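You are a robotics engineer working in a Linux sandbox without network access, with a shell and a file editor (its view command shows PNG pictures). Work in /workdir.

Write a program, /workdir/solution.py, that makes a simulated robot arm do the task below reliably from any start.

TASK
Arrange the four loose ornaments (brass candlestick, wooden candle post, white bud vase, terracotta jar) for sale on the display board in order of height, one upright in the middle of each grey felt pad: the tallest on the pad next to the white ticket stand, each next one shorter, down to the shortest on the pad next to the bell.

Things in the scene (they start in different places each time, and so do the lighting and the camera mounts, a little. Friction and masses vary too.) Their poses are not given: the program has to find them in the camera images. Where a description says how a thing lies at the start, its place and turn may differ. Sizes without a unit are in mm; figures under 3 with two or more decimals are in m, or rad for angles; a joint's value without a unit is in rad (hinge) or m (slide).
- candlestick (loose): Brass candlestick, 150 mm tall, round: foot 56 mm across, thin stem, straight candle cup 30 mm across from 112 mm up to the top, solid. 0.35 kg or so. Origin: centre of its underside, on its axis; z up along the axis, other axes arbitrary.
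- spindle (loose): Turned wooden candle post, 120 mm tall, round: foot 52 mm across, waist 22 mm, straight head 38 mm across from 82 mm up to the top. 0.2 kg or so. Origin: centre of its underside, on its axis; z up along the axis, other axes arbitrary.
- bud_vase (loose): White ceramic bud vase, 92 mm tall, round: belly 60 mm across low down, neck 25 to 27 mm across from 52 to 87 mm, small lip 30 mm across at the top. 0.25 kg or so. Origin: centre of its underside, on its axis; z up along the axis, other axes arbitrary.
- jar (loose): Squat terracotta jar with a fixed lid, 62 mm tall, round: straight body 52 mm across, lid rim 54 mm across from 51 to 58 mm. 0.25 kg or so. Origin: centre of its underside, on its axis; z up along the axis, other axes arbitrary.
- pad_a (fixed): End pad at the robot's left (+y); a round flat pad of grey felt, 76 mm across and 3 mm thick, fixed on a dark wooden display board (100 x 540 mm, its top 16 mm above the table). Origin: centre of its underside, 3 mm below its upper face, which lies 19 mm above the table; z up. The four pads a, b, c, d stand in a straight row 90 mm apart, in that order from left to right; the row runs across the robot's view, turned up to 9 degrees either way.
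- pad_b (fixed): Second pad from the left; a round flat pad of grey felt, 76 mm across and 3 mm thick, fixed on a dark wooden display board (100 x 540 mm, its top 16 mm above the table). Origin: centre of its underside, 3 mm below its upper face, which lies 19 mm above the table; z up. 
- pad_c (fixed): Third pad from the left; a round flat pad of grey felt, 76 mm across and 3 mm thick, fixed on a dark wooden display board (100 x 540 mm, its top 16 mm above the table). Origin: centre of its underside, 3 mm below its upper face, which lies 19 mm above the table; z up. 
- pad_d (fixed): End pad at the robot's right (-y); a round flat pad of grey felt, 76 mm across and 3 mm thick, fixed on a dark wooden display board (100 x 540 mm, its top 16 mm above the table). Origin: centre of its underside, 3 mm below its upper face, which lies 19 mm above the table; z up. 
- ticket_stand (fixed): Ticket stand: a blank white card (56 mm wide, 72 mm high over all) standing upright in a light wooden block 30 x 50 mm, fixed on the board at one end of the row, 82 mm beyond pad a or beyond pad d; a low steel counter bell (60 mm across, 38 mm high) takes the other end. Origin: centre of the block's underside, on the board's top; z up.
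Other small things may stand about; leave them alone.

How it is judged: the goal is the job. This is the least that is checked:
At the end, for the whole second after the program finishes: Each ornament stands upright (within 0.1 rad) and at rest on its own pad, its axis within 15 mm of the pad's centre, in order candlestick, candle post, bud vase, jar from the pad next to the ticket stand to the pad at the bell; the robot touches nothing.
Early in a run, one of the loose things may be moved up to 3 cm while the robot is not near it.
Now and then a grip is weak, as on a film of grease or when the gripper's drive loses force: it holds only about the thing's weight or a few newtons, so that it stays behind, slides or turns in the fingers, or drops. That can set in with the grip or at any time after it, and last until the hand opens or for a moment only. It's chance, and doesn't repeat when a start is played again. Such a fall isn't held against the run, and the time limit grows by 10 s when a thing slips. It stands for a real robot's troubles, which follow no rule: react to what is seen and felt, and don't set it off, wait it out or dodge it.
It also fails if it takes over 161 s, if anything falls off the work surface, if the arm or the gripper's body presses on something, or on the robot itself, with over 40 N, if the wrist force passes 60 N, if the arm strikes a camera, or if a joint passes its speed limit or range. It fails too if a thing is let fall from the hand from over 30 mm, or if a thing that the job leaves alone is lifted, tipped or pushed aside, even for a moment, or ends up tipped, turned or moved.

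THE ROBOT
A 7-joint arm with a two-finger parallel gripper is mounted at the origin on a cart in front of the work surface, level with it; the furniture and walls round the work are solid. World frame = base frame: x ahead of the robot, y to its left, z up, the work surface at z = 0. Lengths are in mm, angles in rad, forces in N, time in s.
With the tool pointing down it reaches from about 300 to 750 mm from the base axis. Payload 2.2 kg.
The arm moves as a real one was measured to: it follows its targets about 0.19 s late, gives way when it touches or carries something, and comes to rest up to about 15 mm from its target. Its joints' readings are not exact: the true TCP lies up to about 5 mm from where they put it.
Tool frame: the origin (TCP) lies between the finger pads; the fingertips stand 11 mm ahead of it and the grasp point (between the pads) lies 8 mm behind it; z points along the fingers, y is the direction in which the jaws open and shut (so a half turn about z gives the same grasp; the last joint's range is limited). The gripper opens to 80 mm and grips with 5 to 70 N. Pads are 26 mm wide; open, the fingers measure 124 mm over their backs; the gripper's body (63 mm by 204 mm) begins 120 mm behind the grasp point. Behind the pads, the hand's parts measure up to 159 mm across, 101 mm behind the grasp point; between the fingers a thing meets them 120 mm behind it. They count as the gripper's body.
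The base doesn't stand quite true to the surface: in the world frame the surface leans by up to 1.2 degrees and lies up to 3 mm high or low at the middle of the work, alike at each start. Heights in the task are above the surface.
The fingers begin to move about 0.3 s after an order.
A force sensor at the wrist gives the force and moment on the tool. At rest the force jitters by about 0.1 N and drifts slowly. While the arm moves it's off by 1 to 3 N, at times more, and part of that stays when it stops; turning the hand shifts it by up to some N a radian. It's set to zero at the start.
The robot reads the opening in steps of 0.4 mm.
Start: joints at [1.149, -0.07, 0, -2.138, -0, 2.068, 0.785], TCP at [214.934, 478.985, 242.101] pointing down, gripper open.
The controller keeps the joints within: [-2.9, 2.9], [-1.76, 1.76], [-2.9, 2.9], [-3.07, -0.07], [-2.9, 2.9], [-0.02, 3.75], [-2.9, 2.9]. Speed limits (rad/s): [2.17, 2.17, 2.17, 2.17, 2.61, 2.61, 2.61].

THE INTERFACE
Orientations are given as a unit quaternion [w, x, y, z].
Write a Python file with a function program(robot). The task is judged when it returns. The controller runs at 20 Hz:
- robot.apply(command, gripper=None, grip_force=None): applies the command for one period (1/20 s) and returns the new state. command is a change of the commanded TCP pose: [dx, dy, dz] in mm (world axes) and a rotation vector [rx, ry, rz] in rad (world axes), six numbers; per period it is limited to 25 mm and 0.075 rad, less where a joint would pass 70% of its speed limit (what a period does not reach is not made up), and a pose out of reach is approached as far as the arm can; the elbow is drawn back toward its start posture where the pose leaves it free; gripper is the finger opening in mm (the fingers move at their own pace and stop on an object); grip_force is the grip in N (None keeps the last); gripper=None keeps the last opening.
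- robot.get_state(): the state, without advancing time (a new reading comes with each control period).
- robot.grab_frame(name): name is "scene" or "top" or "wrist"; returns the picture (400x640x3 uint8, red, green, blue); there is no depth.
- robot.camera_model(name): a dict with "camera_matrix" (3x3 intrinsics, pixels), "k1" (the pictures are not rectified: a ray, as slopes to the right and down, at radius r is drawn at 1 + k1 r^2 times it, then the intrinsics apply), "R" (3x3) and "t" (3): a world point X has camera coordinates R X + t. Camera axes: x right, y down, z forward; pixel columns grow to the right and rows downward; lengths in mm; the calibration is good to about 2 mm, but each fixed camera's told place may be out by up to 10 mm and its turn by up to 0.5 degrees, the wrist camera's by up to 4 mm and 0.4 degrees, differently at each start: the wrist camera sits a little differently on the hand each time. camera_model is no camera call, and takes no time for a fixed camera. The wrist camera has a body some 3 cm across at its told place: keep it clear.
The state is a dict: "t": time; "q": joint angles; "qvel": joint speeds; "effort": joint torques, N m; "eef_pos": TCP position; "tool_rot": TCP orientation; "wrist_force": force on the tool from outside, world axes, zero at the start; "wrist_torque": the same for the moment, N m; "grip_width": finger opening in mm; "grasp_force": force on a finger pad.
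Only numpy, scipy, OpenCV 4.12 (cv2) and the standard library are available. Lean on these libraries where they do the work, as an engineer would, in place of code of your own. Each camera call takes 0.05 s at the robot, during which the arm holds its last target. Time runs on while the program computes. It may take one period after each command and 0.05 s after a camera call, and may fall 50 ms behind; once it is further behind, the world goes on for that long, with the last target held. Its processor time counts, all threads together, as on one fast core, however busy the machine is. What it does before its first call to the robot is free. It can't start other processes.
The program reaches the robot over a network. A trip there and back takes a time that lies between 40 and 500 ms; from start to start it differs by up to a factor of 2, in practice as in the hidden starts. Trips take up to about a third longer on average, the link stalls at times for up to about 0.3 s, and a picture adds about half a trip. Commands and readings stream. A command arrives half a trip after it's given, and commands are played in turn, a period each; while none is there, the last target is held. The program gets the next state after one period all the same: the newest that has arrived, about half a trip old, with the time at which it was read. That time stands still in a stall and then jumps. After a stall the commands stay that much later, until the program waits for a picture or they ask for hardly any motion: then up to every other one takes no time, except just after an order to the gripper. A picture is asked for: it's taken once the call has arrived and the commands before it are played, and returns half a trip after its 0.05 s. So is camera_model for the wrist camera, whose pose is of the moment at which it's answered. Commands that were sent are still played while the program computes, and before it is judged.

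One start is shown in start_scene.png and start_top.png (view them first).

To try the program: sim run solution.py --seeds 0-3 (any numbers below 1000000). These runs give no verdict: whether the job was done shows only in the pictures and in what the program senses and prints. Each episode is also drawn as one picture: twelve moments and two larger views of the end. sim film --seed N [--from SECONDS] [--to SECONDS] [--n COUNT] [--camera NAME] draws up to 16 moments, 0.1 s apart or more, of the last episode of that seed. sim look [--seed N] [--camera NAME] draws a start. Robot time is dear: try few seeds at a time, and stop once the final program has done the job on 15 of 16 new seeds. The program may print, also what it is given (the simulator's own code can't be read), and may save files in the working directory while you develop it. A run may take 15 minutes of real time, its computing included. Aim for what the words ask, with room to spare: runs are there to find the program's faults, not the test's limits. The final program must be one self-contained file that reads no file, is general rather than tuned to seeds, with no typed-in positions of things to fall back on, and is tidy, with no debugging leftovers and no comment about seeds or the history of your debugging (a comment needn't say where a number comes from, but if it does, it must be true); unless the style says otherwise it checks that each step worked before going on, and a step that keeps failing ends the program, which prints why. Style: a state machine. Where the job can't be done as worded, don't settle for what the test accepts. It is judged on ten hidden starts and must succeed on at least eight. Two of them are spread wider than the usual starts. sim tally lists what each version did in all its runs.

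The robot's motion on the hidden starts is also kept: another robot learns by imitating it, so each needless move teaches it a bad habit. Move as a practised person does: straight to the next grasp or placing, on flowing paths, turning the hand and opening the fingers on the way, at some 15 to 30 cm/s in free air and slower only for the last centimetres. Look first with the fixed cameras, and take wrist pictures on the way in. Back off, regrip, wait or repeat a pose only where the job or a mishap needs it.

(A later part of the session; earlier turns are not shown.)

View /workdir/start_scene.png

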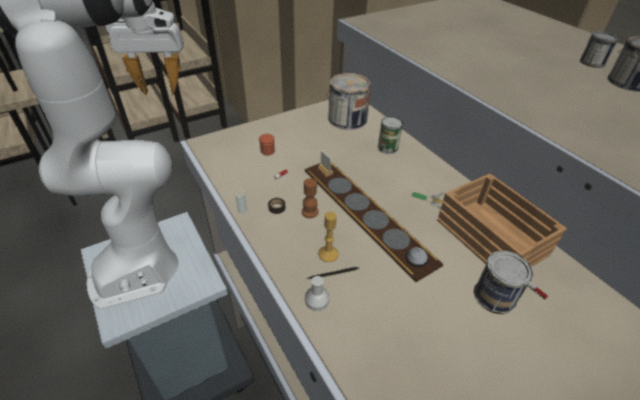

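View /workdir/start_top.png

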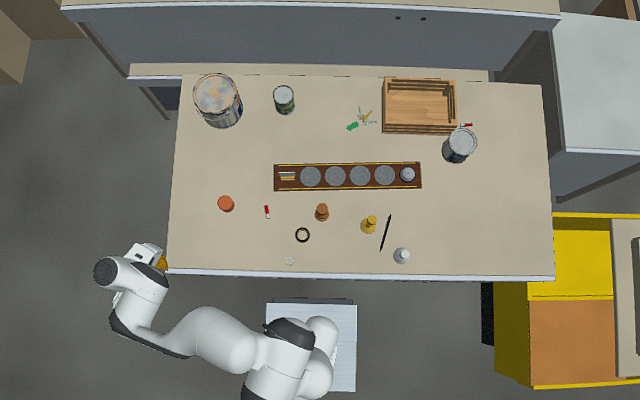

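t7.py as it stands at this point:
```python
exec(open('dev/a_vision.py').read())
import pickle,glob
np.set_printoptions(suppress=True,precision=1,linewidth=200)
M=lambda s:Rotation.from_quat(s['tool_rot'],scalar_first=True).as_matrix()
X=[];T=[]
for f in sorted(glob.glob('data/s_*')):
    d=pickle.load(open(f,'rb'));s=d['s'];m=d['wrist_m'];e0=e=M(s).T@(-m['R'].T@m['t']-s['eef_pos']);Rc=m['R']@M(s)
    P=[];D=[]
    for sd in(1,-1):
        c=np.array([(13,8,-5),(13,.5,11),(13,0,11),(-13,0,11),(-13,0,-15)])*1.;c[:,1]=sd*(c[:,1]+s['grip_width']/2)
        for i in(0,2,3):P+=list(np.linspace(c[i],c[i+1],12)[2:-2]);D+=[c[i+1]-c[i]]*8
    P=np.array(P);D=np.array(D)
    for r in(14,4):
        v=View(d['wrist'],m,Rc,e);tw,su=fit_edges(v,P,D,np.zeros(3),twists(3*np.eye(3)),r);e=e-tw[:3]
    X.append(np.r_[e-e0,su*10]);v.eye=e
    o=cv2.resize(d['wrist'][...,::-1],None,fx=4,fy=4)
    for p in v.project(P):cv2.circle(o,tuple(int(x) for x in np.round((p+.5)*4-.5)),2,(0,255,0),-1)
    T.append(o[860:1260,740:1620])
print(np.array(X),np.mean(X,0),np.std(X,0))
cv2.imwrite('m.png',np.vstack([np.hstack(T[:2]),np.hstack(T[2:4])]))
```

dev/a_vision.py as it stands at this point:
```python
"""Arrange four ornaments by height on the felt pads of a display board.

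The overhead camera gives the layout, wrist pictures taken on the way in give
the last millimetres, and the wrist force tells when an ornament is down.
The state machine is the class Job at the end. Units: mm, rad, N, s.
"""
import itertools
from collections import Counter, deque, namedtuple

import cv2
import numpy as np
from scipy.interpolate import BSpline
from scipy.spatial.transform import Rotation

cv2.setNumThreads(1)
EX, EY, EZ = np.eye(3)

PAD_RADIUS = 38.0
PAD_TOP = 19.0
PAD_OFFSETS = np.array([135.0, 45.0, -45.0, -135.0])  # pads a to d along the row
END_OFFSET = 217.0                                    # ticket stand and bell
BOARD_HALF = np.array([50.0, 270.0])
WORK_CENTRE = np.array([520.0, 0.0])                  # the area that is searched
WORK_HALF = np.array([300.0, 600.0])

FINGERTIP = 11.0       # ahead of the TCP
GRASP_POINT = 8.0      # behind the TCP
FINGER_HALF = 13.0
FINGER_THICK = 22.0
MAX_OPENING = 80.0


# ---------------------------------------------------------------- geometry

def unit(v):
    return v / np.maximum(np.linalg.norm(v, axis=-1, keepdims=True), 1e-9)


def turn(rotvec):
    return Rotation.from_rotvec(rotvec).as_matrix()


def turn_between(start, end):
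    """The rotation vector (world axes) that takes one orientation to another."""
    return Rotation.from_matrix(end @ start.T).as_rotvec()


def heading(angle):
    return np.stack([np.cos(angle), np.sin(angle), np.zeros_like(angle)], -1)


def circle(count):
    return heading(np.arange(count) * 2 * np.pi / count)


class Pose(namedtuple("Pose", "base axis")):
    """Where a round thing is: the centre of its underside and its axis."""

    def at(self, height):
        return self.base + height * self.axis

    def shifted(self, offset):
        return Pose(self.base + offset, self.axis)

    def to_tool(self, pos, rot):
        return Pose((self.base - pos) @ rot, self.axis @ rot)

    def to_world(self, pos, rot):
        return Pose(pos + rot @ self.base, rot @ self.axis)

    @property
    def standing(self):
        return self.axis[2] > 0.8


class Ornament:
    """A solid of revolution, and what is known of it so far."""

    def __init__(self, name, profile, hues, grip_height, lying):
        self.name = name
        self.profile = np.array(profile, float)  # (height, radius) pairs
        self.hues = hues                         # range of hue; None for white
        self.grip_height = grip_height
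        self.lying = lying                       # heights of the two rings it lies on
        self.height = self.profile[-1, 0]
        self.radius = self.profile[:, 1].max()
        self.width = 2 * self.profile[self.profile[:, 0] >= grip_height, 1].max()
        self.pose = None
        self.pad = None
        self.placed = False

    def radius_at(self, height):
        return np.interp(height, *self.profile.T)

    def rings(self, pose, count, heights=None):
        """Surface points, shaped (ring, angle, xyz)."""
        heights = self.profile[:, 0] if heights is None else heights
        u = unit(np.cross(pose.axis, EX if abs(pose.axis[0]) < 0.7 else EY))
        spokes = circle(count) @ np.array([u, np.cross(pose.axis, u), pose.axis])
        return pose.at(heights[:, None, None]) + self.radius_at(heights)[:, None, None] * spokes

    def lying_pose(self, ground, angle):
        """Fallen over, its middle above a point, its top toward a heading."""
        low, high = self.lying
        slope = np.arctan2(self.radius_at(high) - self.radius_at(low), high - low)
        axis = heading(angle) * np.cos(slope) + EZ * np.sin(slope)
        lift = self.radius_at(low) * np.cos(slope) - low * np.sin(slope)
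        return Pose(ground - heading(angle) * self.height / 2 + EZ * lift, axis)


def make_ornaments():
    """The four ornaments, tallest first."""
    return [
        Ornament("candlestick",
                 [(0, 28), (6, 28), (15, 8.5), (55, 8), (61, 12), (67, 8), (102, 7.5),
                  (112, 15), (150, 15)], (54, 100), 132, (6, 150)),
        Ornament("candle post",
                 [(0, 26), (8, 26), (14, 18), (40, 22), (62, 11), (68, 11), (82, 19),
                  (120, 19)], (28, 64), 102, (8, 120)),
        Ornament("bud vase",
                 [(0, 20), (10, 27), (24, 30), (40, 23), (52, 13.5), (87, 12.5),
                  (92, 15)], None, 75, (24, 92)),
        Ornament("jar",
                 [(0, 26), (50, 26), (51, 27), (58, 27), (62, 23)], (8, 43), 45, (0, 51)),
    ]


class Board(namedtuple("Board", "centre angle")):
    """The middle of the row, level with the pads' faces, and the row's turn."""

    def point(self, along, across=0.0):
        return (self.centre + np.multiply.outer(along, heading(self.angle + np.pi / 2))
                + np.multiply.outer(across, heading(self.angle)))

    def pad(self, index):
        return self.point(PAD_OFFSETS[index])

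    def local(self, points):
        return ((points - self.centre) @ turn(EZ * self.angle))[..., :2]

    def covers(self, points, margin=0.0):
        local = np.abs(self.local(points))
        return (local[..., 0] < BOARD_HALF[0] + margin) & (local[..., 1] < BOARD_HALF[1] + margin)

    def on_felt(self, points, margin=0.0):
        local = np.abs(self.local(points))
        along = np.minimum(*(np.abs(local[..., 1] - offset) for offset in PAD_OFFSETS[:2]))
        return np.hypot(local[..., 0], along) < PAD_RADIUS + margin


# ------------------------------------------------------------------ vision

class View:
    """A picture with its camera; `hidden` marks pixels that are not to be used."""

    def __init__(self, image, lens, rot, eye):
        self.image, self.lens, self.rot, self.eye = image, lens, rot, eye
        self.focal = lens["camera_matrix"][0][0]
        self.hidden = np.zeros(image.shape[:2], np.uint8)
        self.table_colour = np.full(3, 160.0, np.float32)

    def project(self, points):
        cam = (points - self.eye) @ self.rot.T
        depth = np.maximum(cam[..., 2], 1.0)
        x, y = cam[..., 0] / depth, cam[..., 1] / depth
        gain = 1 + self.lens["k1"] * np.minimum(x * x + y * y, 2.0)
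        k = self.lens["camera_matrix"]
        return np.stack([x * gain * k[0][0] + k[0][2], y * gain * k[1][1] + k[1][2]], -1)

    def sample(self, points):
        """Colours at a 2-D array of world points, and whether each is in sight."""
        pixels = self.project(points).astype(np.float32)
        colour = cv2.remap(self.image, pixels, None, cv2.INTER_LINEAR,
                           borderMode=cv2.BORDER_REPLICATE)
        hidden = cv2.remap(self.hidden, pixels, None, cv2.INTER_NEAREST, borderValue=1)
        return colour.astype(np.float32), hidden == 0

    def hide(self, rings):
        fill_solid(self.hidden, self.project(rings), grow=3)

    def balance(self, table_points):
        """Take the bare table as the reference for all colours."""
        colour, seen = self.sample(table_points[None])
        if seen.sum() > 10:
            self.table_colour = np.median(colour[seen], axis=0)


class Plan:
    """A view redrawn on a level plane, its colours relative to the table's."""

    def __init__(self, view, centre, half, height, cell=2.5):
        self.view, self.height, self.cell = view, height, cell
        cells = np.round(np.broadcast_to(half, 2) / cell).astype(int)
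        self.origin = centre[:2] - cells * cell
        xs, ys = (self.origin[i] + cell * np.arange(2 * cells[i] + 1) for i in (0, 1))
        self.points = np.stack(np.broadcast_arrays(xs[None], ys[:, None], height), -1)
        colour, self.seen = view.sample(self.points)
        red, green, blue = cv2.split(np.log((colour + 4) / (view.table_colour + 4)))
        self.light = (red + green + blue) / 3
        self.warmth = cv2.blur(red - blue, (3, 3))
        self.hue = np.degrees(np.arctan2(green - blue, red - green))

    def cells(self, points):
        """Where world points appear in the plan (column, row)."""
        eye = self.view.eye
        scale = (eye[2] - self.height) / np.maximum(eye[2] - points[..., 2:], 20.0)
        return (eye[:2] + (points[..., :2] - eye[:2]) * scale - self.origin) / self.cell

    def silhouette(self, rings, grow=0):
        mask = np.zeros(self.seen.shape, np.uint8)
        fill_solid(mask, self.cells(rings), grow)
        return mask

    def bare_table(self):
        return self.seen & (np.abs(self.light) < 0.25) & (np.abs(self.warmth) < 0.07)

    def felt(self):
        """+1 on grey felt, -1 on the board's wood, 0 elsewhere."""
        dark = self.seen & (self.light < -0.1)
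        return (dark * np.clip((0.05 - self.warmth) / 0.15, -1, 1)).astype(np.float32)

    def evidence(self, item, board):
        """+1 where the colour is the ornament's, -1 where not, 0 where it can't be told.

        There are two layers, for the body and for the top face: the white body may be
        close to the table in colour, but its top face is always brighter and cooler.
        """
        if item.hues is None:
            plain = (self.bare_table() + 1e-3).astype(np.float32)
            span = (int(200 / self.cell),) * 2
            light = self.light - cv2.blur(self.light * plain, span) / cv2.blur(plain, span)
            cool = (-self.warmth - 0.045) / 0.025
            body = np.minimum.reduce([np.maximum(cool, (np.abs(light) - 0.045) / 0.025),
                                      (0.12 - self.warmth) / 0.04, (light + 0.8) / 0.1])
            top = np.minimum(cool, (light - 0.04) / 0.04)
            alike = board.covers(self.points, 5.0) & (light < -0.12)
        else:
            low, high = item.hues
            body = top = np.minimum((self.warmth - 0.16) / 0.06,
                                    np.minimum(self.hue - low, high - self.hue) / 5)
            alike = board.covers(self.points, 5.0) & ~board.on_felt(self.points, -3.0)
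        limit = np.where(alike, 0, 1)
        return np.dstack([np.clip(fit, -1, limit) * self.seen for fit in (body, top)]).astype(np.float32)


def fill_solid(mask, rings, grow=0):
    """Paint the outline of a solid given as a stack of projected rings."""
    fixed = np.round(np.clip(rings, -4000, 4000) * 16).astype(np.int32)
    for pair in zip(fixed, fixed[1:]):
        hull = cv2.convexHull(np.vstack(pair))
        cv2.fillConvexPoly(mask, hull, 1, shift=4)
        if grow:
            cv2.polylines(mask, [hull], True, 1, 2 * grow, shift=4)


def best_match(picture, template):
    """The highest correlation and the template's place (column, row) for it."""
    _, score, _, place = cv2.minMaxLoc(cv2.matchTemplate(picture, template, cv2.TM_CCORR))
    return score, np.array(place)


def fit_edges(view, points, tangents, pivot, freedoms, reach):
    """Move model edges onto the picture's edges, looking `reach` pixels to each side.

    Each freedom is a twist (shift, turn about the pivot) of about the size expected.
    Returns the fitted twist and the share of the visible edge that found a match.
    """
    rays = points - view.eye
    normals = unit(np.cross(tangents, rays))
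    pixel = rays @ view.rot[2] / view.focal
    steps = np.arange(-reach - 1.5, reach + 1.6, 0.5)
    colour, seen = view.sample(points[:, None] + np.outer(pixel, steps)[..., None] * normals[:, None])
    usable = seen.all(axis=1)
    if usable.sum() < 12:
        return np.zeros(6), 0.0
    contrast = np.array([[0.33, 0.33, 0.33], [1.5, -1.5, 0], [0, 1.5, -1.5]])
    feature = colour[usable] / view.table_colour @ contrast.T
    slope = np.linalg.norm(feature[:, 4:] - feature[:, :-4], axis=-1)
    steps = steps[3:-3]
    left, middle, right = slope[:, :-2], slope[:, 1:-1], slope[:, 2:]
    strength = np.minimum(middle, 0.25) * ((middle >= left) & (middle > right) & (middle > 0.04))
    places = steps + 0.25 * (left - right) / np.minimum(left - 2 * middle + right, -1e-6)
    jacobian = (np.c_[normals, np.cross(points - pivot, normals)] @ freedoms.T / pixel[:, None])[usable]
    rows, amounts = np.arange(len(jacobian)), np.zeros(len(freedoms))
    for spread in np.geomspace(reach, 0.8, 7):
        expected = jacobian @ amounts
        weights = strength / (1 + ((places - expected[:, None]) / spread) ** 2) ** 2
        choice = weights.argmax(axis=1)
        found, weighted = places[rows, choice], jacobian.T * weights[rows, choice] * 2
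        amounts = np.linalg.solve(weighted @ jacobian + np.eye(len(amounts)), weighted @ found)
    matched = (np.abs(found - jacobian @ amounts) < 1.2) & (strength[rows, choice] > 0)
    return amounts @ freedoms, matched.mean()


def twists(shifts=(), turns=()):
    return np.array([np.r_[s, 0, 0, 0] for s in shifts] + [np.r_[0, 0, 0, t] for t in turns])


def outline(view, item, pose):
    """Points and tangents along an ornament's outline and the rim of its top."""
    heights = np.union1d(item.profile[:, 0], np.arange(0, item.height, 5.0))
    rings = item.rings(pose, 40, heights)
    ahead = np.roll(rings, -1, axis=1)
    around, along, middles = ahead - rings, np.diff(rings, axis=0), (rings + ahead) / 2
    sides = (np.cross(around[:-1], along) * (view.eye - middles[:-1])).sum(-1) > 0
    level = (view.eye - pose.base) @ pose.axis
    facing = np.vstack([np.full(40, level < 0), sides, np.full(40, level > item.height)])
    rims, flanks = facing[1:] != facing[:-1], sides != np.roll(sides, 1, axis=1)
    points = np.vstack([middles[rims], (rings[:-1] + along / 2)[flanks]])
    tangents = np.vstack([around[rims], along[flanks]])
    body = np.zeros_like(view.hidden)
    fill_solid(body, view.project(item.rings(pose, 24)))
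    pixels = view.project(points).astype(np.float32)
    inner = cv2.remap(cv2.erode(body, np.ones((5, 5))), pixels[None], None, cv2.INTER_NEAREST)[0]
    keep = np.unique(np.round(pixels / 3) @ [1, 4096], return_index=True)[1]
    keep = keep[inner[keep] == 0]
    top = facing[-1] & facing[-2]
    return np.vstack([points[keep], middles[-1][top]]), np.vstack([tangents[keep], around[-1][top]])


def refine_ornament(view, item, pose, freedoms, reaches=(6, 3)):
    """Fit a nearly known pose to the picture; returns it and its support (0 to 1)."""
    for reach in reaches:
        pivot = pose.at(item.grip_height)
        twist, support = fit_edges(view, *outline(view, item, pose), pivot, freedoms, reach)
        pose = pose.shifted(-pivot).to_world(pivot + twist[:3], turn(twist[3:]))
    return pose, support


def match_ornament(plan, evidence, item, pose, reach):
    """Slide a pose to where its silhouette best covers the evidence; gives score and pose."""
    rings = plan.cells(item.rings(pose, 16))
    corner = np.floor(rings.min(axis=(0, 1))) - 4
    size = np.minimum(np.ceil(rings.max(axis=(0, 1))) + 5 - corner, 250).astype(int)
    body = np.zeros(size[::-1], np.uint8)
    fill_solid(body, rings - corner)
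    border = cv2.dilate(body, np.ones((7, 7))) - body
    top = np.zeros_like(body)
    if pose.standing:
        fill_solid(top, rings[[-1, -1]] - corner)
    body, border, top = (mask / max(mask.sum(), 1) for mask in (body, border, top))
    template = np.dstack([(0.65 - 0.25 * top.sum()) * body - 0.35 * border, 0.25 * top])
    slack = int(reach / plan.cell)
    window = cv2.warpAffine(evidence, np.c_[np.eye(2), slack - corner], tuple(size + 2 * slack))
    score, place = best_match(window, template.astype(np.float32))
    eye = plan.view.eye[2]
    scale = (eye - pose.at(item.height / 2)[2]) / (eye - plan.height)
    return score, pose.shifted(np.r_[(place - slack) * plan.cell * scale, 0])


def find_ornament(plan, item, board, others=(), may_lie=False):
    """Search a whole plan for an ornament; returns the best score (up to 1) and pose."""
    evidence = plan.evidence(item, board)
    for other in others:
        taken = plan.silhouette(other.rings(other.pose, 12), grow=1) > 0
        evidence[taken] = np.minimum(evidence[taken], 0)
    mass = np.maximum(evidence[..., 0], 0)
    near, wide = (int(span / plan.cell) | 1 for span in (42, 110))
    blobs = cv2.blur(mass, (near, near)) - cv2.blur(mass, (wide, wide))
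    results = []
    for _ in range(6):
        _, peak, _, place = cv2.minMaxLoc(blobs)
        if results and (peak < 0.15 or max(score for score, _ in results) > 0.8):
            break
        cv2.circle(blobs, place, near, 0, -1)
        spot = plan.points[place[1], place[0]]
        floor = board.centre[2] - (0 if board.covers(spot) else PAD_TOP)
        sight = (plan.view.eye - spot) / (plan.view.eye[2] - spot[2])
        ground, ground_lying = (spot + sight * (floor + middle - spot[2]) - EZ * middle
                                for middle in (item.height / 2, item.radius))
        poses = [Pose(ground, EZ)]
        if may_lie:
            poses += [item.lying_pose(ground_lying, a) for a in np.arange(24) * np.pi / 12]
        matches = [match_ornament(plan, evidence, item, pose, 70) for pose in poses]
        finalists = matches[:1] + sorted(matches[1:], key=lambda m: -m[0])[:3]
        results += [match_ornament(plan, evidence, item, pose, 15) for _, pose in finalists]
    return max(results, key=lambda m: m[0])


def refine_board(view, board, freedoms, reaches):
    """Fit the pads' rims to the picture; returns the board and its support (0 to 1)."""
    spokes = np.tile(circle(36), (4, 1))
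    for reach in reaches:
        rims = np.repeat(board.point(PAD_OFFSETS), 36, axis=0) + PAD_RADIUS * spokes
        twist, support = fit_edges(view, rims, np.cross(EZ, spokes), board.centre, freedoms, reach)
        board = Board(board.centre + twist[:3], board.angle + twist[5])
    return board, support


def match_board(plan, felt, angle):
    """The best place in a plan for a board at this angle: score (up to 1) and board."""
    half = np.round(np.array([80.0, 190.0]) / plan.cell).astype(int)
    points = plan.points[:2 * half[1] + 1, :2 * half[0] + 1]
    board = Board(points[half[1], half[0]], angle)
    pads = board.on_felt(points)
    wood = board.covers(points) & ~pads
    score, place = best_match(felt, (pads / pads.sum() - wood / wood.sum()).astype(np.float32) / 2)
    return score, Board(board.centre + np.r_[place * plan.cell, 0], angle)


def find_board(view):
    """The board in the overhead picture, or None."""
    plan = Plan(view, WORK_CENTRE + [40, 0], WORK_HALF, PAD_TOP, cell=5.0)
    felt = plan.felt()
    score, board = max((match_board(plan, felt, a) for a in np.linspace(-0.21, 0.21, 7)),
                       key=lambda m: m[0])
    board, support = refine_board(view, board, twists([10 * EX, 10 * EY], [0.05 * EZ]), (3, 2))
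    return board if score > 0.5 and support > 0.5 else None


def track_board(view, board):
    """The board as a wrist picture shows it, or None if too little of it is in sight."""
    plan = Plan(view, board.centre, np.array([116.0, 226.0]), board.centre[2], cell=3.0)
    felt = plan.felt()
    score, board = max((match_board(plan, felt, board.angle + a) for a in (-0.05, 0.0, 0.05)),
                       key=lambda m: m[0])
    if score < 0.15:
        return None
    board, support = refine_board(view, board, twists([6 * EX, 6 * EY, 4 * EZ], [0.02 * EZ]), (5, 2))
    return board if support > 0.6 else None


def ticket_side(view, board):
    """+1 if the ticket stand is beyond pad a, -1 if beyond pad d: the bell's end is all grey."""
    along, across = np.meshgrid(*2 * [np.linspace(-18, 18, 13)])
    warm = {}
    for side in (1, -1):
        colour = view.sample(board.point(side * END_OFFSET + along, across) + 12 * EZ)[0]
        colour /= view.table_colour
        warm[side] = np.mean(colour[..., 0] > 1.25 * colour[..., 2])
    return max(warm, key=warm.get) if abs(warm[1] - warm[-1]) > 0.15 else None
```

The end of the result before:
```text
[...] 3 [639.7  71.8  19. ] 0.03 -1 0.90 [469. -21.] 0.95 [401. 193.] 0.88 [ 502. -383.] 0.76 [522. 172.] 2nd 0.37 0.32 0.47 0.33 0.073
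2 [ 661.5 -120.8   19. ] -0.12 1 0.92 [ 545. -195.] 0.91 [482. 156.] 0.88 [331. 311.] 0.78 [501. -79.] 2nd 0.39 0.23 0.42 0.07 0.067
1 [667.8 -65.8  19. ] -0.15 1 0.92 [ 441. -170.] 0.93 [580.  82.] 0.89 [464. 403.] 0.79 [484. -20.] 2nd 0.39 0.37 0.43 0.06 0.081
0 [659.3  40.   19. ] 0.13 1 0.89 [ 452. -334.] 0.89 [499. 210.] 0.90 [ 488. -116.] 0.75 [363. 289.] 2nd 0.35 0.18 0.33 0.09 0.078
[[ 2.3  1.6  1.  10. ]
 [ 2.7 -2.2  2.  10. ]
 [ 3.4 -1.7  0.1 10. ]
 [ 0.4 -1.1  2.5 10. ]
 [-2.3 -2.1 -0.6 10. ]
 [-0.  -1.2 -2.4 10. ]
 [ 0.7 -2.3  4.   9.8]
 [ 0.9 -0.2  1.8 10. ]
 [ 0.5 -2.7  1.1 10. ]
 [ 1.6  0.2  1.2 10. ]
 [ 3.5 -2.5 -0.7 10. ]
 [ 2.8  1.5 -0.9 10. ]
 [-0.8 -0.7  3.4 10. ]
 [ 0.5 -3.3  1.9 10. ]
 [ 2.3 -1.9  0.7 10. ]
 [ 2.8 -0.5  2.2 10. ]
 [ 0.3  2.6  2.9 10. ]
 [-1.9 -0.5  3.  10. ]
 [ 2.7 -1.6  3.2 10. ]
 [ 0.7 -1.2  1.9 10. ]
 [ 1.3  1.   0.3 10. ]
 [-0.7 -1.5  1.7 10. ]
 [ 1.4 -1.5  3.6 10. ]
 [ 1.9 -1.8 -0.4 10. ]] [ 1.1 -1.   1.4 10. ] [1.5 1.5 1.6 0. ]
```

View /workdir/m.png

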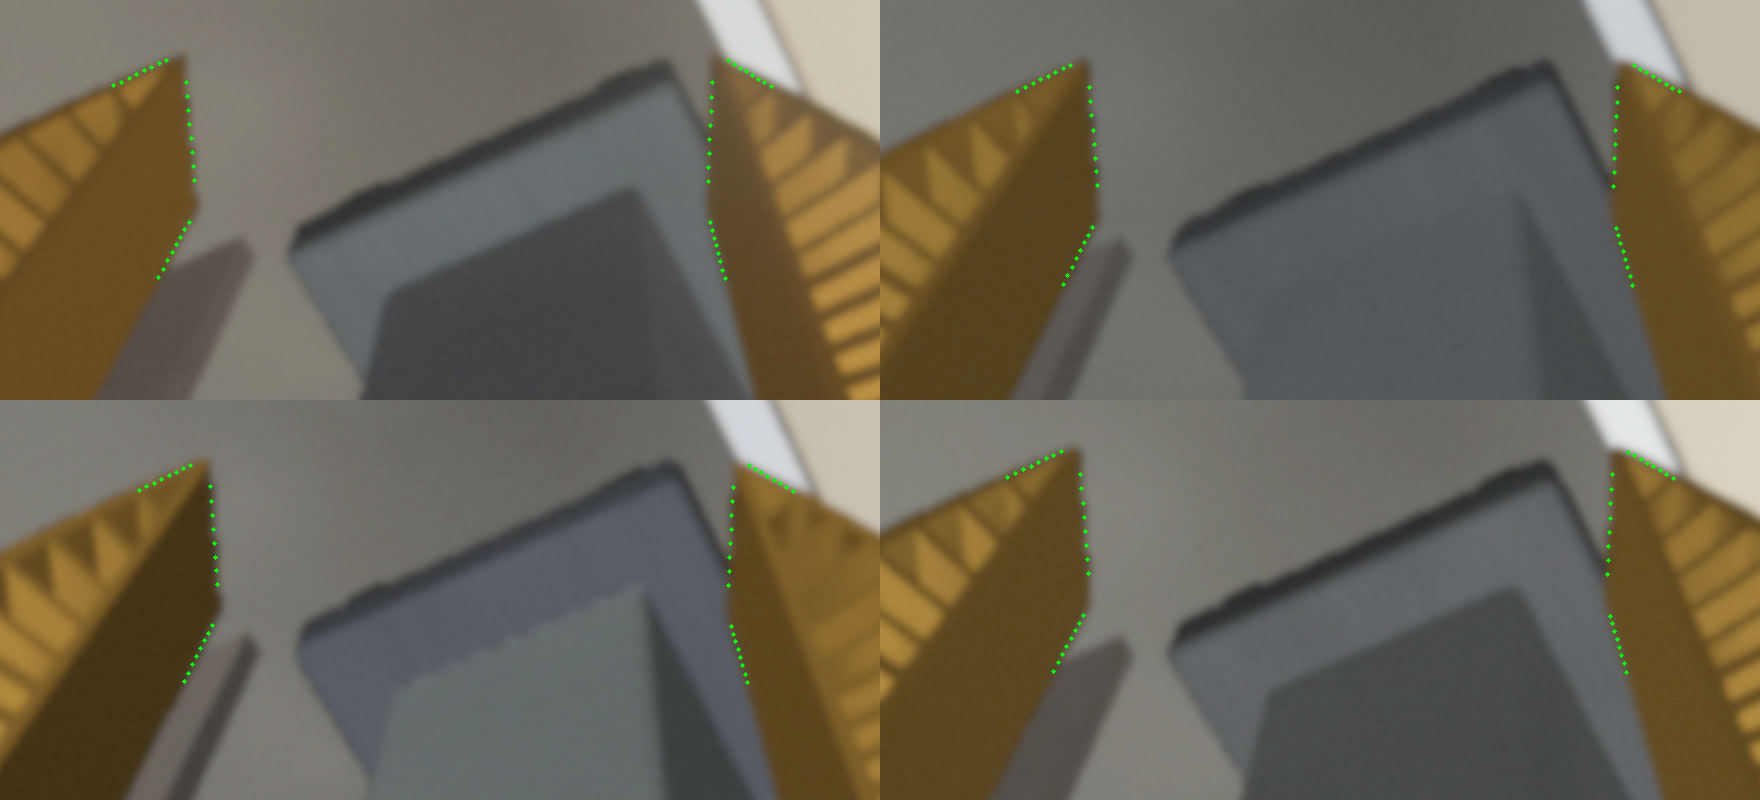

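```bash
cd /workdir; cat > dev/b_motion.py <<'E'


# ------------------------------------------------------------------ motion

PERIOD = 0.05
ARM_LAG = 0.19
CRUISE_SPEED = 280.0
NEAR_SPEED = 130.0
TOUCH_SPEED = 25.0
ACCELERATION = 800.0
TURN_SPEED = 1.0
TRIM_GAIN = 2.0        # per second, on the arm's tracking error

# Modified Denavit-Hartenberg table (a, d, sine of the twist) and the TCP's distance beyond it.
LINKS = [(0, 333, 0), (0, 0, -1), (0, 316, 1), (82.5, 0, 1), (-82.5, 384, -1), (0, 0, 1), (88, 0, 1)]
TOOL_LENGTH = 301.3
JOINT_LOW = np.array([-2.9, -1.76, -2.9, -3.07, -2.9, -0.02, -2.9])
JOINT_HIGH = np.array([2.9, 1.76, 2.9, -0.6, 2.9, 3.75, 2.9])  # the elbow is kept bent


def hand_down(yaw):
    """Fingers pointing down, the camera's side of the hand toward a heading."""
    return np.column_stack([heading(yaw), heading(yaw - np.pi / 2), -EZ])


def forward_kinematics(joints):
    """TCP position, orientation and Jacobian."""
    frame, axes, origins = np.eye(4), [], []
    for (a, d, sa), c, s in zip(LINKS, np.cos(joints), np.sin(joints)):
        ca = 1 - abs(sa)
        frame = frame @ [[c, -s, 0, a], [s * ca, c * ca, -sa, -d * sa],
                         [s * sa, c * sa, ca, d * ca], [0, 0, 0, 1]]
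        axes.append(frame[:3, 2])
        origins.append(frame[:3, 3])
    pos = origins[-1] + TOOL_LENGTH * axes[-1]
    rot = frame[:3, :3] @ turn(-np.pi / 4 * EZ)
    return pos, rot, np.hstack([np.cross(axes, pos - origins), axes]).T


def joints_after(joints, pos, rot):
    """The joints after a direct move to a pose, or None if that strains their range."""
    start, start_rot, _ = forward_kinematics(joints)
    swing = turn_between(start_rot, rot)
    for share in np.r_[np.linspace(0.1, 1, 10), 1]:
        here, here_rot, jacobian = forward_kinematics(joints)
        error = np.r_[start + share * (pos - start) - here,
                      turn_between(here_rot, turn(share * swing) @ start_rot)]
        joints = joints + jacobian.T @ np.linalg.solve(jacobian @ jacobian.T, error)
        if np.minimum(joints - JOINT_LOW, JOINT_HIGH - joints).min() < 0.15:
            return None
    return joints


class Path:
    """A smooth curve inside a polygon; the hand turns between its straight ends."""

    def __init__(self, corners, start_rot, end_rot, straight=(0.0, 0.0), count=60):
        knots = np.r_[0, 0, np.linspace(0, 1, len(corners) - 1), 1, 1]
        self.points = BSpline(knots, np.array(corners), 2)(np.linspace(0, 1, count))
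        self.gaps = np.linalg.norm(np.diff(self.points, axis=0), axis=1) + 1e-3
        run = np.r_[0, np.cumsum(self.gaps)]
        self.length = run[-1]
        first, last = np.minimum(straight, self.length / 4)
        share = np.clip((run - first) / (self.length - first - last), 0, 1)
        self.turns = np.outer(share ** 2 * (3 - 2 * share), turn_between(start_rot, end_rot))
        self.start_rot = start_rot

    def timed(self, speed, start_speed=0.0, end_speed=0.0):
        """The poses, one a period, within a speed (one figure, or one for each point)."""
        directions = unit(np.diff(self.points, axis=0))
        bend = np.linalg.norm(np.diff(directions, axis=0), axis=1) / self.gaps[1:]
        swing = np.linalg.norm(np.diff(self.turns, axis=0), axis=1) / self.gaps
        limit = np.minimum(speed, np.r_[start_speed, np.sqrt(ACCELERATION / (bend + 1e-6)), end_speed])
        limit[1:] = np.minimum(limit[1:], TURN_SPEED / (swing + 1e-6))
        for speeds, gaps in ((limit, self.gaps), (limit[::-1], self.gaps[::-1])):
            for i, gap in enumerate(gaps):
                speeds[i + 1] = min(speeds[i + 1], np.sqrt(speeds[i] ** 2 + 2 * ACCELERATION * gap))
        times = np.r_[0, np.cumsum(2 * self.gaps / (limit[1:] + limit[:-1]))]
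        ticks = np.linspace(0, times[-1], int(times[-1] / PERIOD) + 2)[1:]
        rows = np.column_stack([np.interp(ticks, times, c) for c in np.c_[self.points, self.turns].T])
        return zip(rows[:, :3], turn(rows[:, 3:]) @ self.start_rot)


def hand_balls(opening):
    """The hand as balls (x, y, z, radius) in the tool frame."""
    balls = [(80, 13, -174, 22), (0, 0, -230, 55), (0, 0, -300, 65), (0, 0, -160, 36)]
    for side in (1, -1):
        balls += [(0, side * (opening + FINGER_THICK) / 2, z, FINGER_HALF) for z in (-2, -25, -50, -75)]
        balls += [(0, side * 60, -120, 20), (0, side * 70, -160, 36)]
    return np.array(balls, float)


def load_balls(item, held):
    """An ornament in the hand as balls in the tool frame."""
    heights = np.linspace(item.radius, item.grip_height, 4)
    return np.vstack([np.c_[item.rings(held, 8)[0], np.zeros(8)],
                      np.c_[held.at(heights[:, None]), item.radius_at(heights)]])


def clearances(points, rots, balls, posts):
    """Gap between the balls at each pose and each upright cylinder (x, y, top, radius)."""
    centres = (points[:, None] + balls[:, :3] @ rots.transpose(0, 2, 1))[..., None].astype(np.float32)
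    x, y, top, radius = posts.T.astype(np.float32)
    aside = np.sqrt((centres[:, :, 0] - x) ** 2 + (centres[:, :, 1] - y) ** 2) - radius
    return (np.maximum(aside, centres[:, :, 2] - top) - balls[:, 3:].astype(np.float32)).min(axis=1)


def plan_transfer(start, start_rot, end, end_rot, lead_out, lead_in, balls, posts, margin=25.0):
    """The shortest and lowest arc that leaves and arrives as told and stays clear."""
    sideways = unit(np.cross(EZ, end - start))
    straight = np.linalg.norm([lead_out, lead_in], axis=1)
    options = []
    for rise, bulge in itertools.product((0, 25, 55, 90, 130, 170), (0, 60, -60, 130, -130)):
        first, last = start + 1.5 * lead_out, end + 1.5 * lead_in
        level = max(first[2], last[2]) + rise - 25
        if rise:
            first[2], last[2] = max(first[2], level), max(last[2], level)
        middle = (first + last) / 2 + bulge * sideways
        if bulge and not 330 < np.hypot(*middle[:2]) < 720:
            continue
        corners = np.array([start, start + lead_out / 2, first, middle, last, end + lead_in / 2, end])
        options.append((np.linalg.norm(np.diff(corners, axis=0), axis=1).sum(), corners))
    best_cost, best = np.inf, None
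    for cost, corners in sorted(options, key=lambda option: option[0]):
        if cost >= best_cost:
            break
        path = Path(corners, start_rot, end_rot, straight)
        gaps = clearances(path.points, turn(path.turns) @ start_rot, balls, posts)
        wanted = margin
        for i in (0, -1):  # what stands close to either end can only be left gradually
            away = np.linalg.norm(path.points[:, :2] - path.points[i, :2], axis=1)
            wanted = np.minimum(wanted, gaps[i] - 3 + 0.3 * away[:, None])
        cost += 30 * max((wanted - gaps).max(), 0)
        if cost < best_cost:
            best_cost, best = cost, path
    return best


class Arm:
    """The robot, steered along reference poses, with its sag and friction trimmed out."""

    def __init__(self, robot):
        self.robot = robot
        self.state = robot.get_state()
        delays = []
        for _ in range(2):
            asked = self.state["t"]
            self.lens = robot.camera_model("wrist")
            self.state = robot.get_state()
            delays.append(self.state["t"] - asked)
        self.trip = float(np.clip(min(delays[1], 2.2 * delays[0]), 0.04, 0.5))
        camera_rot = np.array(self.lens["R"])
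        self.mount_rot = camera_rot @ self.rot
        self.mount_eye = (-camera_rot.T @ self.lens["t"] - self.pos) @ self.rot
        self.ref = self.sent = (self.pos, self.rot)
        self.trim = np.zeros(6)
        self.trail = deque([self.ref] * 30, maxlen=30)
        self.order = (None, None)

    @property
    def pos(self):
        return np.array(self.state["eef_pos"])

    @property
    def rot(self):
        return Rotation.from_quat(np.roll(self.state["tool_rot"], -1)).as_matrix()

    @property
    def opening(self):
        return self.state["grip_width"]

    def grip(self, opening, force=None):
        """Order the fingers; the order goes out with the next step."""
        self.order = (min(opening, MAX_OPENING), force)

    def step(self, pose=None, trimming=1.0):
        """One period toward a pose; `trimming` weights the six axes of the feedback."""
        self.ref = pose or self.ref
        pos, rot = self.ref[0] + self.trim[:3], turn(self.trim[3:]) @ self.ref[1]
        command = np.r_[pos - self.sent[0], turn_between(self.sent[1], rot)]
        command /= max(1.0, np.linalg.norm(command[:3]) / 24, np.linalg.norm(command[3:]) / 0.07)
        self.sent = (self.sent[0] + command[:3], turn(command[3:]) @ self.sent[1])
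        before = self.state["t"]
        self.state = self.robot.apply(command, *self.order)
        self.order = (None, None)
        self.trail.append(self.ref)
        if self.state["t"] > before:
            self.trim += TRIM_GAIN * PERIOD * trimming * self.tracking_error()

    def tracking_error(self):
        """The offset to the nearest reference pose that may be due now, discounted at speed."""
        due = round((ARM_LAG + self.trip) / PERIOD)
        recent = list(self.trail)[-due - 5:-due + 2]
        errors = np.c_[[pos - self.pos for pos, _ in recent],
                       turn_between(self.rot, np.array([rot for _, rot in recent]))]
        speed = np.linalg.norm(errors[-1] - errors[0]) / (PERIOD * (len(errors) - 1))
        errors = np.linspace(errors[:-1], errors[1:], 8).reshape(-1, 6)
        error = errors[np.linalg.norm(errors * np.repeat([1, 100], 3), axis=1).argmin()]
        limit = np.repeat([15.0, 0.05], 3)
        return np.clip(error, -limit, limit) / (1 + (speed / 150) ** 4)

    def follow(self, poses, stop=lambda: False, trimming=1.0):
        """Run through poses; False if `stop` cut that short."""
        for pose in poses:
            self.step(pose, trimming)
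            if stop():
                return False
        return True

    def hold(self, seconds, until=lambda: False, trimming=1.0):
        """Stay for a time at most; True once the condition is met."""
        return until() or not self.follow([self.ref] * round(seconds / PERIOD), until, trimming)

    def brake(self):
        """Run out smoothly from a move that was cut short."""
        stride = self.ref[0] - self.trail[-2][0]
        for share in (0.8, 0.6, 0.4, 0.2):
            self.step((self.ref[0] + share * stride, self.ref[1]))

    def fixed_view(self, name):
        lens = self.robot.camera_model(name)
        rot = np.array(lens["R"])
        return View(self.picture(name), lens, rot, -rot.T @ lens["t"])

    def picture(self, name):
        before = self.state["t"]
        image = self.robot.grab_frame(name)
        self.state = self.robot.get_state()
        self.trail.extend([self.ref] * round((self.state["t"] - before) / PERIOD))
        return image

    def wrist_view(self):
        """A wrist picture, and the pose of the hand at the moment it was taken."""
        for _ in range(2):
            before = self.state
            image = self.picture("wrist")
            after = self.state
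            span = max(after["t"] - before["t"], PERIOD)
            stalled = span > 2 * self.trip + 0.13
            if not stalled or np.linalg.norm(self.pos - before["eef_pos"]) < 5:
                break
        u = np.clip(1 - (self.trip / 2 + PERIOD) / span, 0, 1)
        weights = [(1 + 2 * u) * (1 - u) ** 2, span * u * (1 - u) ** 2,
                   u * u * (3 - 2 * u), span * u * u * (u - 1)]  # cubic Hermite
        pos, rot, _ = forward_kinematics(
            np.dot(weights, [before["q"], before["qvel"], after["q"], after["qvel"]]))
        view = View(image, self.lens, self.mount_rot @ rot.T, pos + rot @ self.mount_eye)
        inner, outer = sorted(state["grip_width"] / 2 for state in (before, after))
        sections = np.array([[(x, y, z) for x in (-half, half) for y in (inner, outer + thick)]
                             for z, half, thick in ((11, 13, 2), (-30, 15, 18), (-110, 20, 36))])
        for side in (1, -1):
            view.hide(pos + sections * [1, side, 1] @ rot.T)
        return view, (pos, rot)

    def calibrate_wrist_camera(self):
        """Correct the camera's told place on the hand from where it sees the fingertips."""
        x, y, z = FINGER_HALF, self.opening / 2, FINGERTIP
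        edges = np.array([[(x, y + 8, z - 16), (x, y + 0.5, z)],
                          [(x, y, z), (-x, y, z)], [(-x, y, z), (-x, y, z - 26)]])
        edges = np.vstack([edges, edges * [1, -1, 1]])
        points = np.linspace(edges[:, 0], edges[:, 1], 12)[2:-2].reshape(-1, 3)
        tangents = np.tile(edges[:, 1] - edges[:, 0], (8, 1))
        view = View(self.picture("wrist"), self.lens, self.mount_rot, self.mount_eye)
        for reach in (14, 4):
            twist, support = fit_edges(view, points, tangents, np.zeros(3),
                                       twists([3 * EX, 3 * EY, EZ]), reach)
            view.eye = view.eye - twist[:3]
        if support > 0.8 and np.linalg.norm(view.eye - self.mount_eye) < 8:
            self.mount_eye = view.eye
E
cat > dev/c_job.py <<'E'


# ----------------------------------------------------------- state machine

GRIP_FORCE = 45.0
APPROACH_GAP = 34.0    # opening beyond the ornament's width on the way in
RELEASE_GAP = 24.0     # and on letting go
HOVER = 35.0           # room left below fingertips or load for the last picture
CLUTTER_HEIGHT = 40.0  # taken for the small things that lie about
TOUCH_FORCE = 3.0
PLACE_TOLERANCE = 8.0
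MAX_SETBACKS = 4       # of one kind with one ornament
BUT_HEIGHT = np.array([1, 1, 0, 1, 1, 1.0])
STANDING = twists([6 * EX, 6 * EY, 3 * EZ], [0.02 * EX, 0.02 * EY])
LYING = twists([8 * EX, 8 * EY, 4 * EZ], [0.08 * EX, 0.08 * EY, 0.15 * EZ])


class JobFailed(Exception):
    """A step keeps failing, or can't be done."""


class Job:
    """Each state is a method that returns the next one.

    survey -> choose -> approach -> grasp -> carry -> set_down -> release -> choose ... -> finish
    An ornament that is missed, lost or not where it belongs leads to search -> approach.
    """

    def __init__(self, robot):
        self.arm = Arm(robot)
        self.items = make_ornaments()
        self.item = None         # the ornament being dealt with
        self.held = None         # its pose in the tool frame
        self.board = None
        self.fixtures = None     # cylinders (x, y, top, radius) round the board's parts
        self.clutter = None      # the same for things to be left alone
        self.table_points = None
        self.setbacks = Counter()

    def run(self):
        state = self.survey
        while state:
            state = state()

    def setback(self, what):
        """Note a failed step; one that keeps failing ends the job."""
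        what = f"{self.item.name}: {what}" if self.item else what
        print(f"{self.arm.state['t']:.1f} s: {what}")
        self.setbacks[what] += 1
        if self.setbacks[what] > MAX_SETBACKS:
            raise JobFailed(f"{what}, {self.setbacks[what]} times")

    # States

    def survey(self):
        """Find the board, its ticket end, the ornaments and the clutter from above."""
        view = self.arm.fixed_view("top")
        view.balance(Plan(view, WORK_CENTRE, 0.7 * WORK_HALF, 0.0, 20.0).points.reshape(-1, 3))
        self.board = find_board(view)
        side = self.board and ticket_side(view, self.board)
        if not side:
            self.setback("the board and its ticket stand were not made out")
            return self.survey
        plan = Plan(view, WORK_CENTRE, WORK_HALF, PAD_TOP, 3.5)
        found = []
        for rank in (3, 0, 1, 2):  # the surest colours first
            item = self.items[rank]
            score, item.pose = find_ornament(plan, item, self.board, found)
            if score < 0.5:
                self.setback(f"the {item.name} was not found")
                return self.survey
            item.pad = rank if side > 0 else 3 - rank
            found.append(item)
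        self.map_table(plan, side)
        self.arm.calibrate_wrist_camera()
        return self.choose

    def choose(self):
        """Take the ornament that begins the shortest round of those left."""
        left = [item for item in self.items if not item.placed]
        if not left:
            return self.finish
        self.item = min(itertools.permutations(left), key=self.round_length)[0]
        return self.approach

    def approach(self):
        """Swing to just above the ornament, turning and opening the hand on the way."""
        arm, item = self.arm, self.item
        rot = self.grasp_orientation()
        reach = item.height - item.grip_height if item.pose.standing else item.radius
        hover = self.grasp_position(rot) - rot[:, 2] * (reach + GRASP_POINT + FINGERTIP + HOVER)
        poses = iter(self.free_path(hover, rot, -25 * rot[:, 2]).timed(CRUISE_SPEED, 0.0, 60.0))
        arm.follow(itertools.islice(poses, 6))
        arm.grip(item.width + APPROACH_GAP)
        arm.follow(poses)
        return self.grasp

    def grasp(self):
        """Measure the ornament from the wrist, go down round it and close the fingers."""
        arm, item = self.arm, self.item
        view, _ = self.look()
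        if not self.track(view, item):
            self.setback("not seen under the hand")
            return self.search
        for other in self.others():
            if not other.placed and np.linalg.norm(other.pose.base - item.pose.base) < 160:
                self.track(view, other)
        start, start_rot = arm.ref
        rot = self.grasp_orientation(keep=True)
        goal, back = self.grasp_position(rot), -rot[:, 2]
        drop = (start - goal) @ back
        corners = [start, start - 0.1 * drop * back, goal + 0.75 * drop * back, goal + 0.5 * drop * back, goal]
        arm.follow(Path(corners, start_rot, rot, (0.0, drop)).timed(NEAR_SPEED, 60.0))

        def arrived(slack=1.0):
            return (np.abs((arm.pos - goal) @ rot) < slack * np.array([2.5, 3.0, 7.0])).all()

        if not arm.hold(1.5, arrived) and not arrived(2.0):
            self.setback("the hand did not get round it")
            return self.search
        arm.grip(0.0, GRIP_FORCE)
        arm.hold(2.5, lambda: arm.opening < item.width + 6)
        arm.hold(1.0, lambda: arm.state["grasp_force"] > GRIP_FORCE / 2 or self.hand_empty(), 0.0)
        if abs(arm.opening - item.width) > 8:
            self.setback("the fingers did not close on it")
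            return self.search
        held = item.pose.to_tool(arm.pos, arm.rot)
        self.held = Pose(held.base * [1, 0, 1], unit(held.axis * [1, 0, 1]))
        return self.carry

    def carry(self):
        """Lift the ornament and bring it upright to just above its pad."""
        arm, item = self.arm, self.item
        rot = self.place_orientation(self.held, arm.ref[1], arm.state["q"])
        if rot is None:
            raise JobFailed(f"the {item.name} can't be brought upright to its pad")
        hover = self.board.pad(item.pad) + HOVER * EZ - rot @ self.held.base
        balls = np.vstack([hand_balls(item.width), load_balls(item, self.held)])
        path = plan_transfer(*arm.ref, hover, rot, 50 * EZ, 15 * EZ, balls, self.obstacles(self.others()))
        if not arm.follow(path.timed(CRUISE_SPEED, 0.0, 40.0), self.hand_empty):
            arm.brake()
            self.setback("slipped out of the fingers")
            return self.search
        return self.set_down

    def set_down(self):
        """Measure pad and load in one picture, then lower until the pad takes the weight."""
        arm, item = self.arm, self.item
        view, hand = self.look()
        item.pose = self.locate_load(view, *hand)
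        self.held = item.pose.to_tool(*hand)
        if not self.locate_pad(view):
            self.setback("its pad was not seen")
            return self.search if self.hand_empty() else self.set_down
        start, start_rot = arm.ref
        lean = np.cross(start_rot @ self.held.axis, EZ)
        rot = turn(lean) @ start_rot if np.linalg.norm(lean) > 0.06 else start_rot
        goal = self.board.pad(item.pad) - rot @ self.held.base
        path = Path([start, goal + 22 * EZ, goal + 8 * EZ, goal - 22 * EZ], start_rot, rot, (0.0, 30.0))
        speeds = np.interp(path.points[:, 2] - goal[2], [5, 25], [TOUCH_SPEED, NEAR_SPEED])
        forces = []

        def landed():
            forces.append(arm.state["wrist_force"][2])
            return self.hand_empty() or min(forces[-2:]) > np.median(forces) + TOUCH_FORCE

        if arm.follow(path.timed(speeds, 40.0), landed, BUT_HEIGHT) and not arm.hold(0.6, landed, 0.0):
            self.setback("the pad was not felt")
            return self.carry
        arm.ref = (np.r_[arm.ref[0][:2], arm.pos[2]], arm.ref[1])
        if self.hand_empty():
            self.setback("slipped out of the fingers")
            return self.search
        return self.release

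    def release(self):
        """Open the fingers and check that the ornament stands in the middle of its pad."""
        arm, item = self.arm, self.item
        closed = arm.opening
        arm.grip(item.width + RELEASE_GAP)
        if not arm.hold(2.0, lambda: arm.opening > closed + 1, 0.0):
            self.setback("the fingers did not open")
            return self.release
        view, _ = self.look()
        item.pose, support = refine_ornament(view, item, Pose(self.board.pad(item.pad), EZ), STANDING, (9, 3))
        self.locate_pad(view)
        miss = np.linalg.norm((item.pose.base - self.board.pad(item.pad))[:2])
        arm.hold(1.0, lambda: arm.opening > item.width + RELEASE_GAP / 2, 0.0)
        if support < 0.5 or miss > PLACE_TOLERANCE:
            self.setback("not seen standing in the middle of its pad")
            return self.search
        print(f"{arm.state['t']:.1f} s: {item.name} stands {miss:.1f} mm from the middle of pad {'abcd'[item.pad]}")
        item.placed = True
        return self.choose

    def search(self):
        raise JobFailed("search")

    def finish(self):
        """Lift the hand clear of the display."""
        self.rise(70.0)
        print("done")

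    # Looking

    def look(self):
        view, hand = self.arm.wrist_view()
        view.balance(self.table_points)
        return view, hand

    def map_table(self, plan, side):
        """Note where the table is bare, and what has to be kept clear of."""
        bare = plan.bare_table().astype(np.uint8)
        clear = cv2.erode(bare, np.ones((11, 11))) > 0
        self.table_points = plan.points[::6, ::6][clear[::6, ::6]] * [1, 1, 0]
        things = ((bare == 0) & ~self.board.covers(plan.points, 12.0)).astype(np.uint8)
        for item in self.items:
            things[plan.silhouette(item.rings(item.pose, 12), grow=3) > 0] = 0
        _, labels, stats, _ = cv2.connectedComponentsWithStats(things)
        areas = stats[:, cv2.CC_STAT_AREA] * plan.cell ** 2
        spots = plan.points[((areas > 120) & (areas < 5000))[labels]][:, :2]
        spots = np.unique(np.round(spots / 20), axis=0) * 20
        self.clutter = np.c_[spots, np.tile([CLUTTER_HEIGHT, 8.0], (len(spots), 1))]
        self.fixtures = np.array([(offset, PAD_TOP, 65) for offset in np.linspace(-225, 225, 6)]
                                 + [(side * END_OFFSET, 88, 30), (-side * END_OFFSET, 54, 15),
                                    (-side * END_OFFSET, 38, 30)])

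    def track(self, view, item):
        """Update the pose of an ornament that is about where it was; False if it isn't."""
        plan = Plan(view, item.pose.base, 230.0, PAD_TOP)
        evidence = plan.evidence(item, self.board)
        pose = item.pose
        for reach in (70, 15):
            score, pose = match_ornament(plan, evidence, item, pose, reach)
        pose, support = refine_ornament(view, item, pose, STANDING if pose.standing else LYING)
        DBG('track', item.name, score, support, pose, view=view, item=item, pose=pose)
        if score < 0.3 or support < 0.5:
            return False
        item.pose = pose
        return True

    def locate_load(self, view, pos, rot):
        """The pose of the ornament in the hand, allowing for its having slid or swung."""
        item, (across, jaws, ahead) = self.item, rot.T
        freedoms = twists([3 * across, jaws, 4 * ahead], [0.01 * across, 0.05 * jaws])
        expected = self.held.to_world(pos, rot)
        best, best_support = expected, 0.45
        for slide, swing in itertools.product((0, 15), (0, 0.15, -0.15, 0.35, -0.35)):
            guess = expected.shifted(-slide * expected.axis - pos).to_world(pos, turn(swing * jaws))
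            pose, support = refine_ornament(view, item, guess, freedoms, (8, 3))
            if support > best_support:
                best, best_support = pose, support
            if support > 0.7:
                break
        DBG('load', best_support, slide, swing, self.held, best.to_tool(pos, rot), view=view, item=item, pose=best)
        return best

    def locate_pad(self, view):
        """Shift the board so that the current ornament's pad is where the picture has it."""
        for item in self.items:
            view.hide(item.rings(item.pose, 12))
        seen = track_board(view, self.board)
        DBG('board', seen)
        if seen:
            shift = seen.pad(self.item.pad) - self.board.pad(self.item.pad)
            self.board = Board(self.board.centre + shift, self.board.angle)
        return seen is not None

    def hand_empty(self):
        return self.arm.opening < self.item.width - 10

    # Planning

    def others(self):
        return [item for item in self.items if item is not self.item]

    def obstacles(self, items):
        """Upright cylinders (x, y, top, radius) round the fixed things and these ornaments."""
        posts = [self.clutter, np.c_[self.board.point(self.fixtures[:, 0])[:, :2], self.fixtures[:, 1:]]]
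        for item in items:
            unseen = not item.placed and np.linalg.norm(item.pose.base - self.item.pose.base) > 160
            doubt = 30.0 if unseen else 0.0
            if item.pose.standing:
                posts += [np.r_[item.pose.at(item.height), item.width / 2 + doubt],
                          np.r_[item.pose.at(50.0), item.radius + doubt]]
            else:
                posts += [np.r_[item.pose.at(h) + item.radius * EZ, item.radius + doubt]
                          for h in np.linspace(10, item.height - 10, 4)]
        return np.vstack(posts)

    def round_length(self, order):
        """The way to go in this order, with a detour for each ornament in a carry's line."""
        here, length = self.arm.pos[:2], 0.0
        for i, item in enumerate(order):
            source, pad = item.pose.base[:2], self.board.pad(item.pad)[:2]
            line = pad - source
            length += np.linalg.norm(source - here) + np.linalg.norm(line)
            for other in order[i + 1:]:
                offset = other.pose.base[:2] - source
                nearest = np.clip(offset @ line / (line @ line + 1), 0, 1) * line
                length += 2.5 * max(110 - np.linalg.norm(offset - nearest), 0)
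            here = pad
        return length

    def grasp_position(self, rot):
        return self.item.pose.at(self.item.grip_height) + GRASP_POINT * rot[:, 2]

    def grasp_orientation(self, keep=False):
        """The grasp with room for the fingers that needs the least turning, to it and on."""
        item = self.item
        bearing = np.arctan2(item.pose.base[1], item.pose.base[0])
        now = np.arctan2(self.arm.ref[1][1, 0], self.arm.ref[1][0, 0])
        yaws = now + np.arange(-30, 31) * 0.1
        yaws = yaws[np.abs(yaws - bearing) < 1.7]
        rots = np.array([hand_down(yaw) for yaw in yaws])
        balls = hand_balls(min(item.width + APPROACH_GAP, MAX_OPENING))
        gaps = clearances(self.grasp_position(rots[0])[None], rots, balls, self.obstacles(self.others()))
        cost = (yaws - now) ** 2 + (0 if keep else (yaws - self.board.angle) ** 2)
        cost += (np.maximum((12 if keep else 22) - gaps.min(axis=1), 0) / 6) ** 2
        return rots[cost.argmin()]

    def place_orientation(self, held, rot, joints):
        return hand_down(self.board.angle)

    def free_path(self, goal, rot, lead_in):
        """A path for the empty hand that first draws the fingers off what is between them."""
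        start, start_rot = self.arm.ref
        balls, posts = hand_balls(MAX_OPENING), self.obstacles(self.items)
        close = clearances(start[None], start_rot[None], balls, posts).min() < 30
        lead_out = -start_rot[:, 2] * (50.0 if close else 0.0)
        return plan_transfer(start, start_rot, goal, rot, lead_out, lead_in, balls, posts)

    def rise(self, distance):
        start, rot = self.arm.ref
        self.arm.follow(Path(np.linspace(start, start - distance * rot[:, 2], 3), rot, rot).timed(CRUISE_SPEED))


def program(robot):
    try:
        Job(robot).run()
    except JobFailed as reason:
        print(f"Stopped: {reason}")
E
cat > dev/d_debug.py <<'E'


import pickle, time, traceback
np.set_printoptions(suppress=True, precision=2, linewidth=220)
_L = dict(steps=[], notes=[], pics=[])
_J = []
def DBG(*a, view=None, item=None, pose=None):
    t = _J[0].arm.state['t']
    txt = ' '.join('%.2f' % x if isinstance(x, (float, np.floating)) else str(x).replace('array', '').replace('np.float64', '') for x in a)
    _L['notes'].append((t, txt, None if view is None else (dict(view.__dict__, hidden=view.hidden.copy()), item.name, tuple(pose))))
_step = Arm.step
def _s(self, *a, **k):
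    _step(self, *a, **k); _L['steps'].append((self.state, self.ref, self.trim.copy()))
Arm.step = _s
def HOOK(job, state): return state
def program(robot):
    job = Job(robot); _J.append(job)
    try:
        state = job.survey
        while state:
            DBG('==', state.__name__, job.item and job.item.name); state = HOOK(job, state)()
    except Exception:
        print(traceback.format_exc()[-600:])
    name = '/workdir/data/r_%d.pkl' % (time.time_ns() // 1000 % 10**10)
    print('trip %.3f' % job.arm.trip, name)
    for n in ('scene', 'top'): _L[n] = job.arm.fixed_view(n).__dict__
    _L['wrist'] = job.look()[0].__dict__
    _L['board'] = tuple(job.board); _L['items'] = [(i.pad, tuple(i.pose)) for i in job.items]; _L['tp'] = job.table_points
    pickle.dump(_L, open(name, 'wb'))
E
cat > show.py <<'E'
import sys,pickle
exec(open('dev/a_vision.py').read())
np.set_printoptions(suppress=True,precision=1,linewidth=220)
L=pickle.load(open(sys.argv[1],'rb'));t0,t1,ev=(list(map(float,sys.argv[2:5])) if len(sys.argv)>2 else (0,999,0))
O={o.name:o for o in make_ornaments()};rows=[];T=[]
for t,txt,x in L['notes']:
    if not t0<=t<=t1:continue
    rows.append((t+1e-4,'%.2f %s'%(t,txt)))
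    if x:
        v=View.__new__(View);v.__dict__=x[0];o=O[x[1]];p=Pose(*x[2]);im=cv2.resize(v.image[...,::-1],None,fx=2,fy=2)
        for q in v.project(outline(v,o,p)[0]):cv2.circle(im,tuple(int(a) for a in np.round(q*2+.5)),1,(0,255,0),-1)
        c=np.clip(v.project(p.at(o.height/2))*2,190,[1090,610]);im=cv2.getRectSubPix(im,(380,380),tuple(c));cv2.putText(im,'%.1f %s'%(t,txt[:28]),(3,15),0,.5,(255,0,0),1);T.append(im)
if ev:
  for s,ref,trim in L['steps'][::int(ev)]:
    if t0<=s['t']<=t1:rows.append((s['t'],'   %.2f %s e%s r%s trim%s F%s w%.1f g%.1f'%(s['t'],ref[0],s['eef_pos']-ref[0],(1000*turn_between(ref[1],Rotation.from_quat(s['tool_rot'],scalar_first=True).as_matrix())).round(),trim[:3],s['wrist_force'],s['grip_width'],s['grasp_force'])))
for _,r in sorted(rows,key=lambda r:r[0]):print(' '.join(r.split()))
if T:
  T=T[:20];T+=[T[0]*0]*(-len(T)%4);cv2.imwrite('m.png',np.vstack([np.hstack(T[i:i+4]) for i in range(0,len(T),4)]))
E
python3 - <<'E'
s=open('dev/a_vision.py').read()
s=s.replace("    top = facing[-1] & facing[-2]\n","    sharp = item.profile[-1, 1] >= item.profile[-2, 1]\n    top = facing[-1] & sharp\n").replace("    rims, flanks = facing[1:] != facing[:-1], sides != np.roll(sides, 1, axis=1)\n","    rims, flanks = facing[1:] != facing[:-1], sides != np.roll(sides, 1, axis=1)\n")
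open('dev/a_vision.py','w').write(s)
s=open('dev/c_job.py').read()
s=s.replace("        self.locate_pad(view)\n        miss","        DBG('released', support, item.pose, view=view, item=item, pose=item.pose)\n        self.locate_pad(view)\n        miss")
open('dev/c_job.py','w').write(s)
E
cat dev/[a-d]_*.py > devrun.py; sim run devrun.py --seeds 0 | tee out.txt; python3 show.py $(grep -o '/workdir/data.*pkl' out.txt) 0 18 2
```

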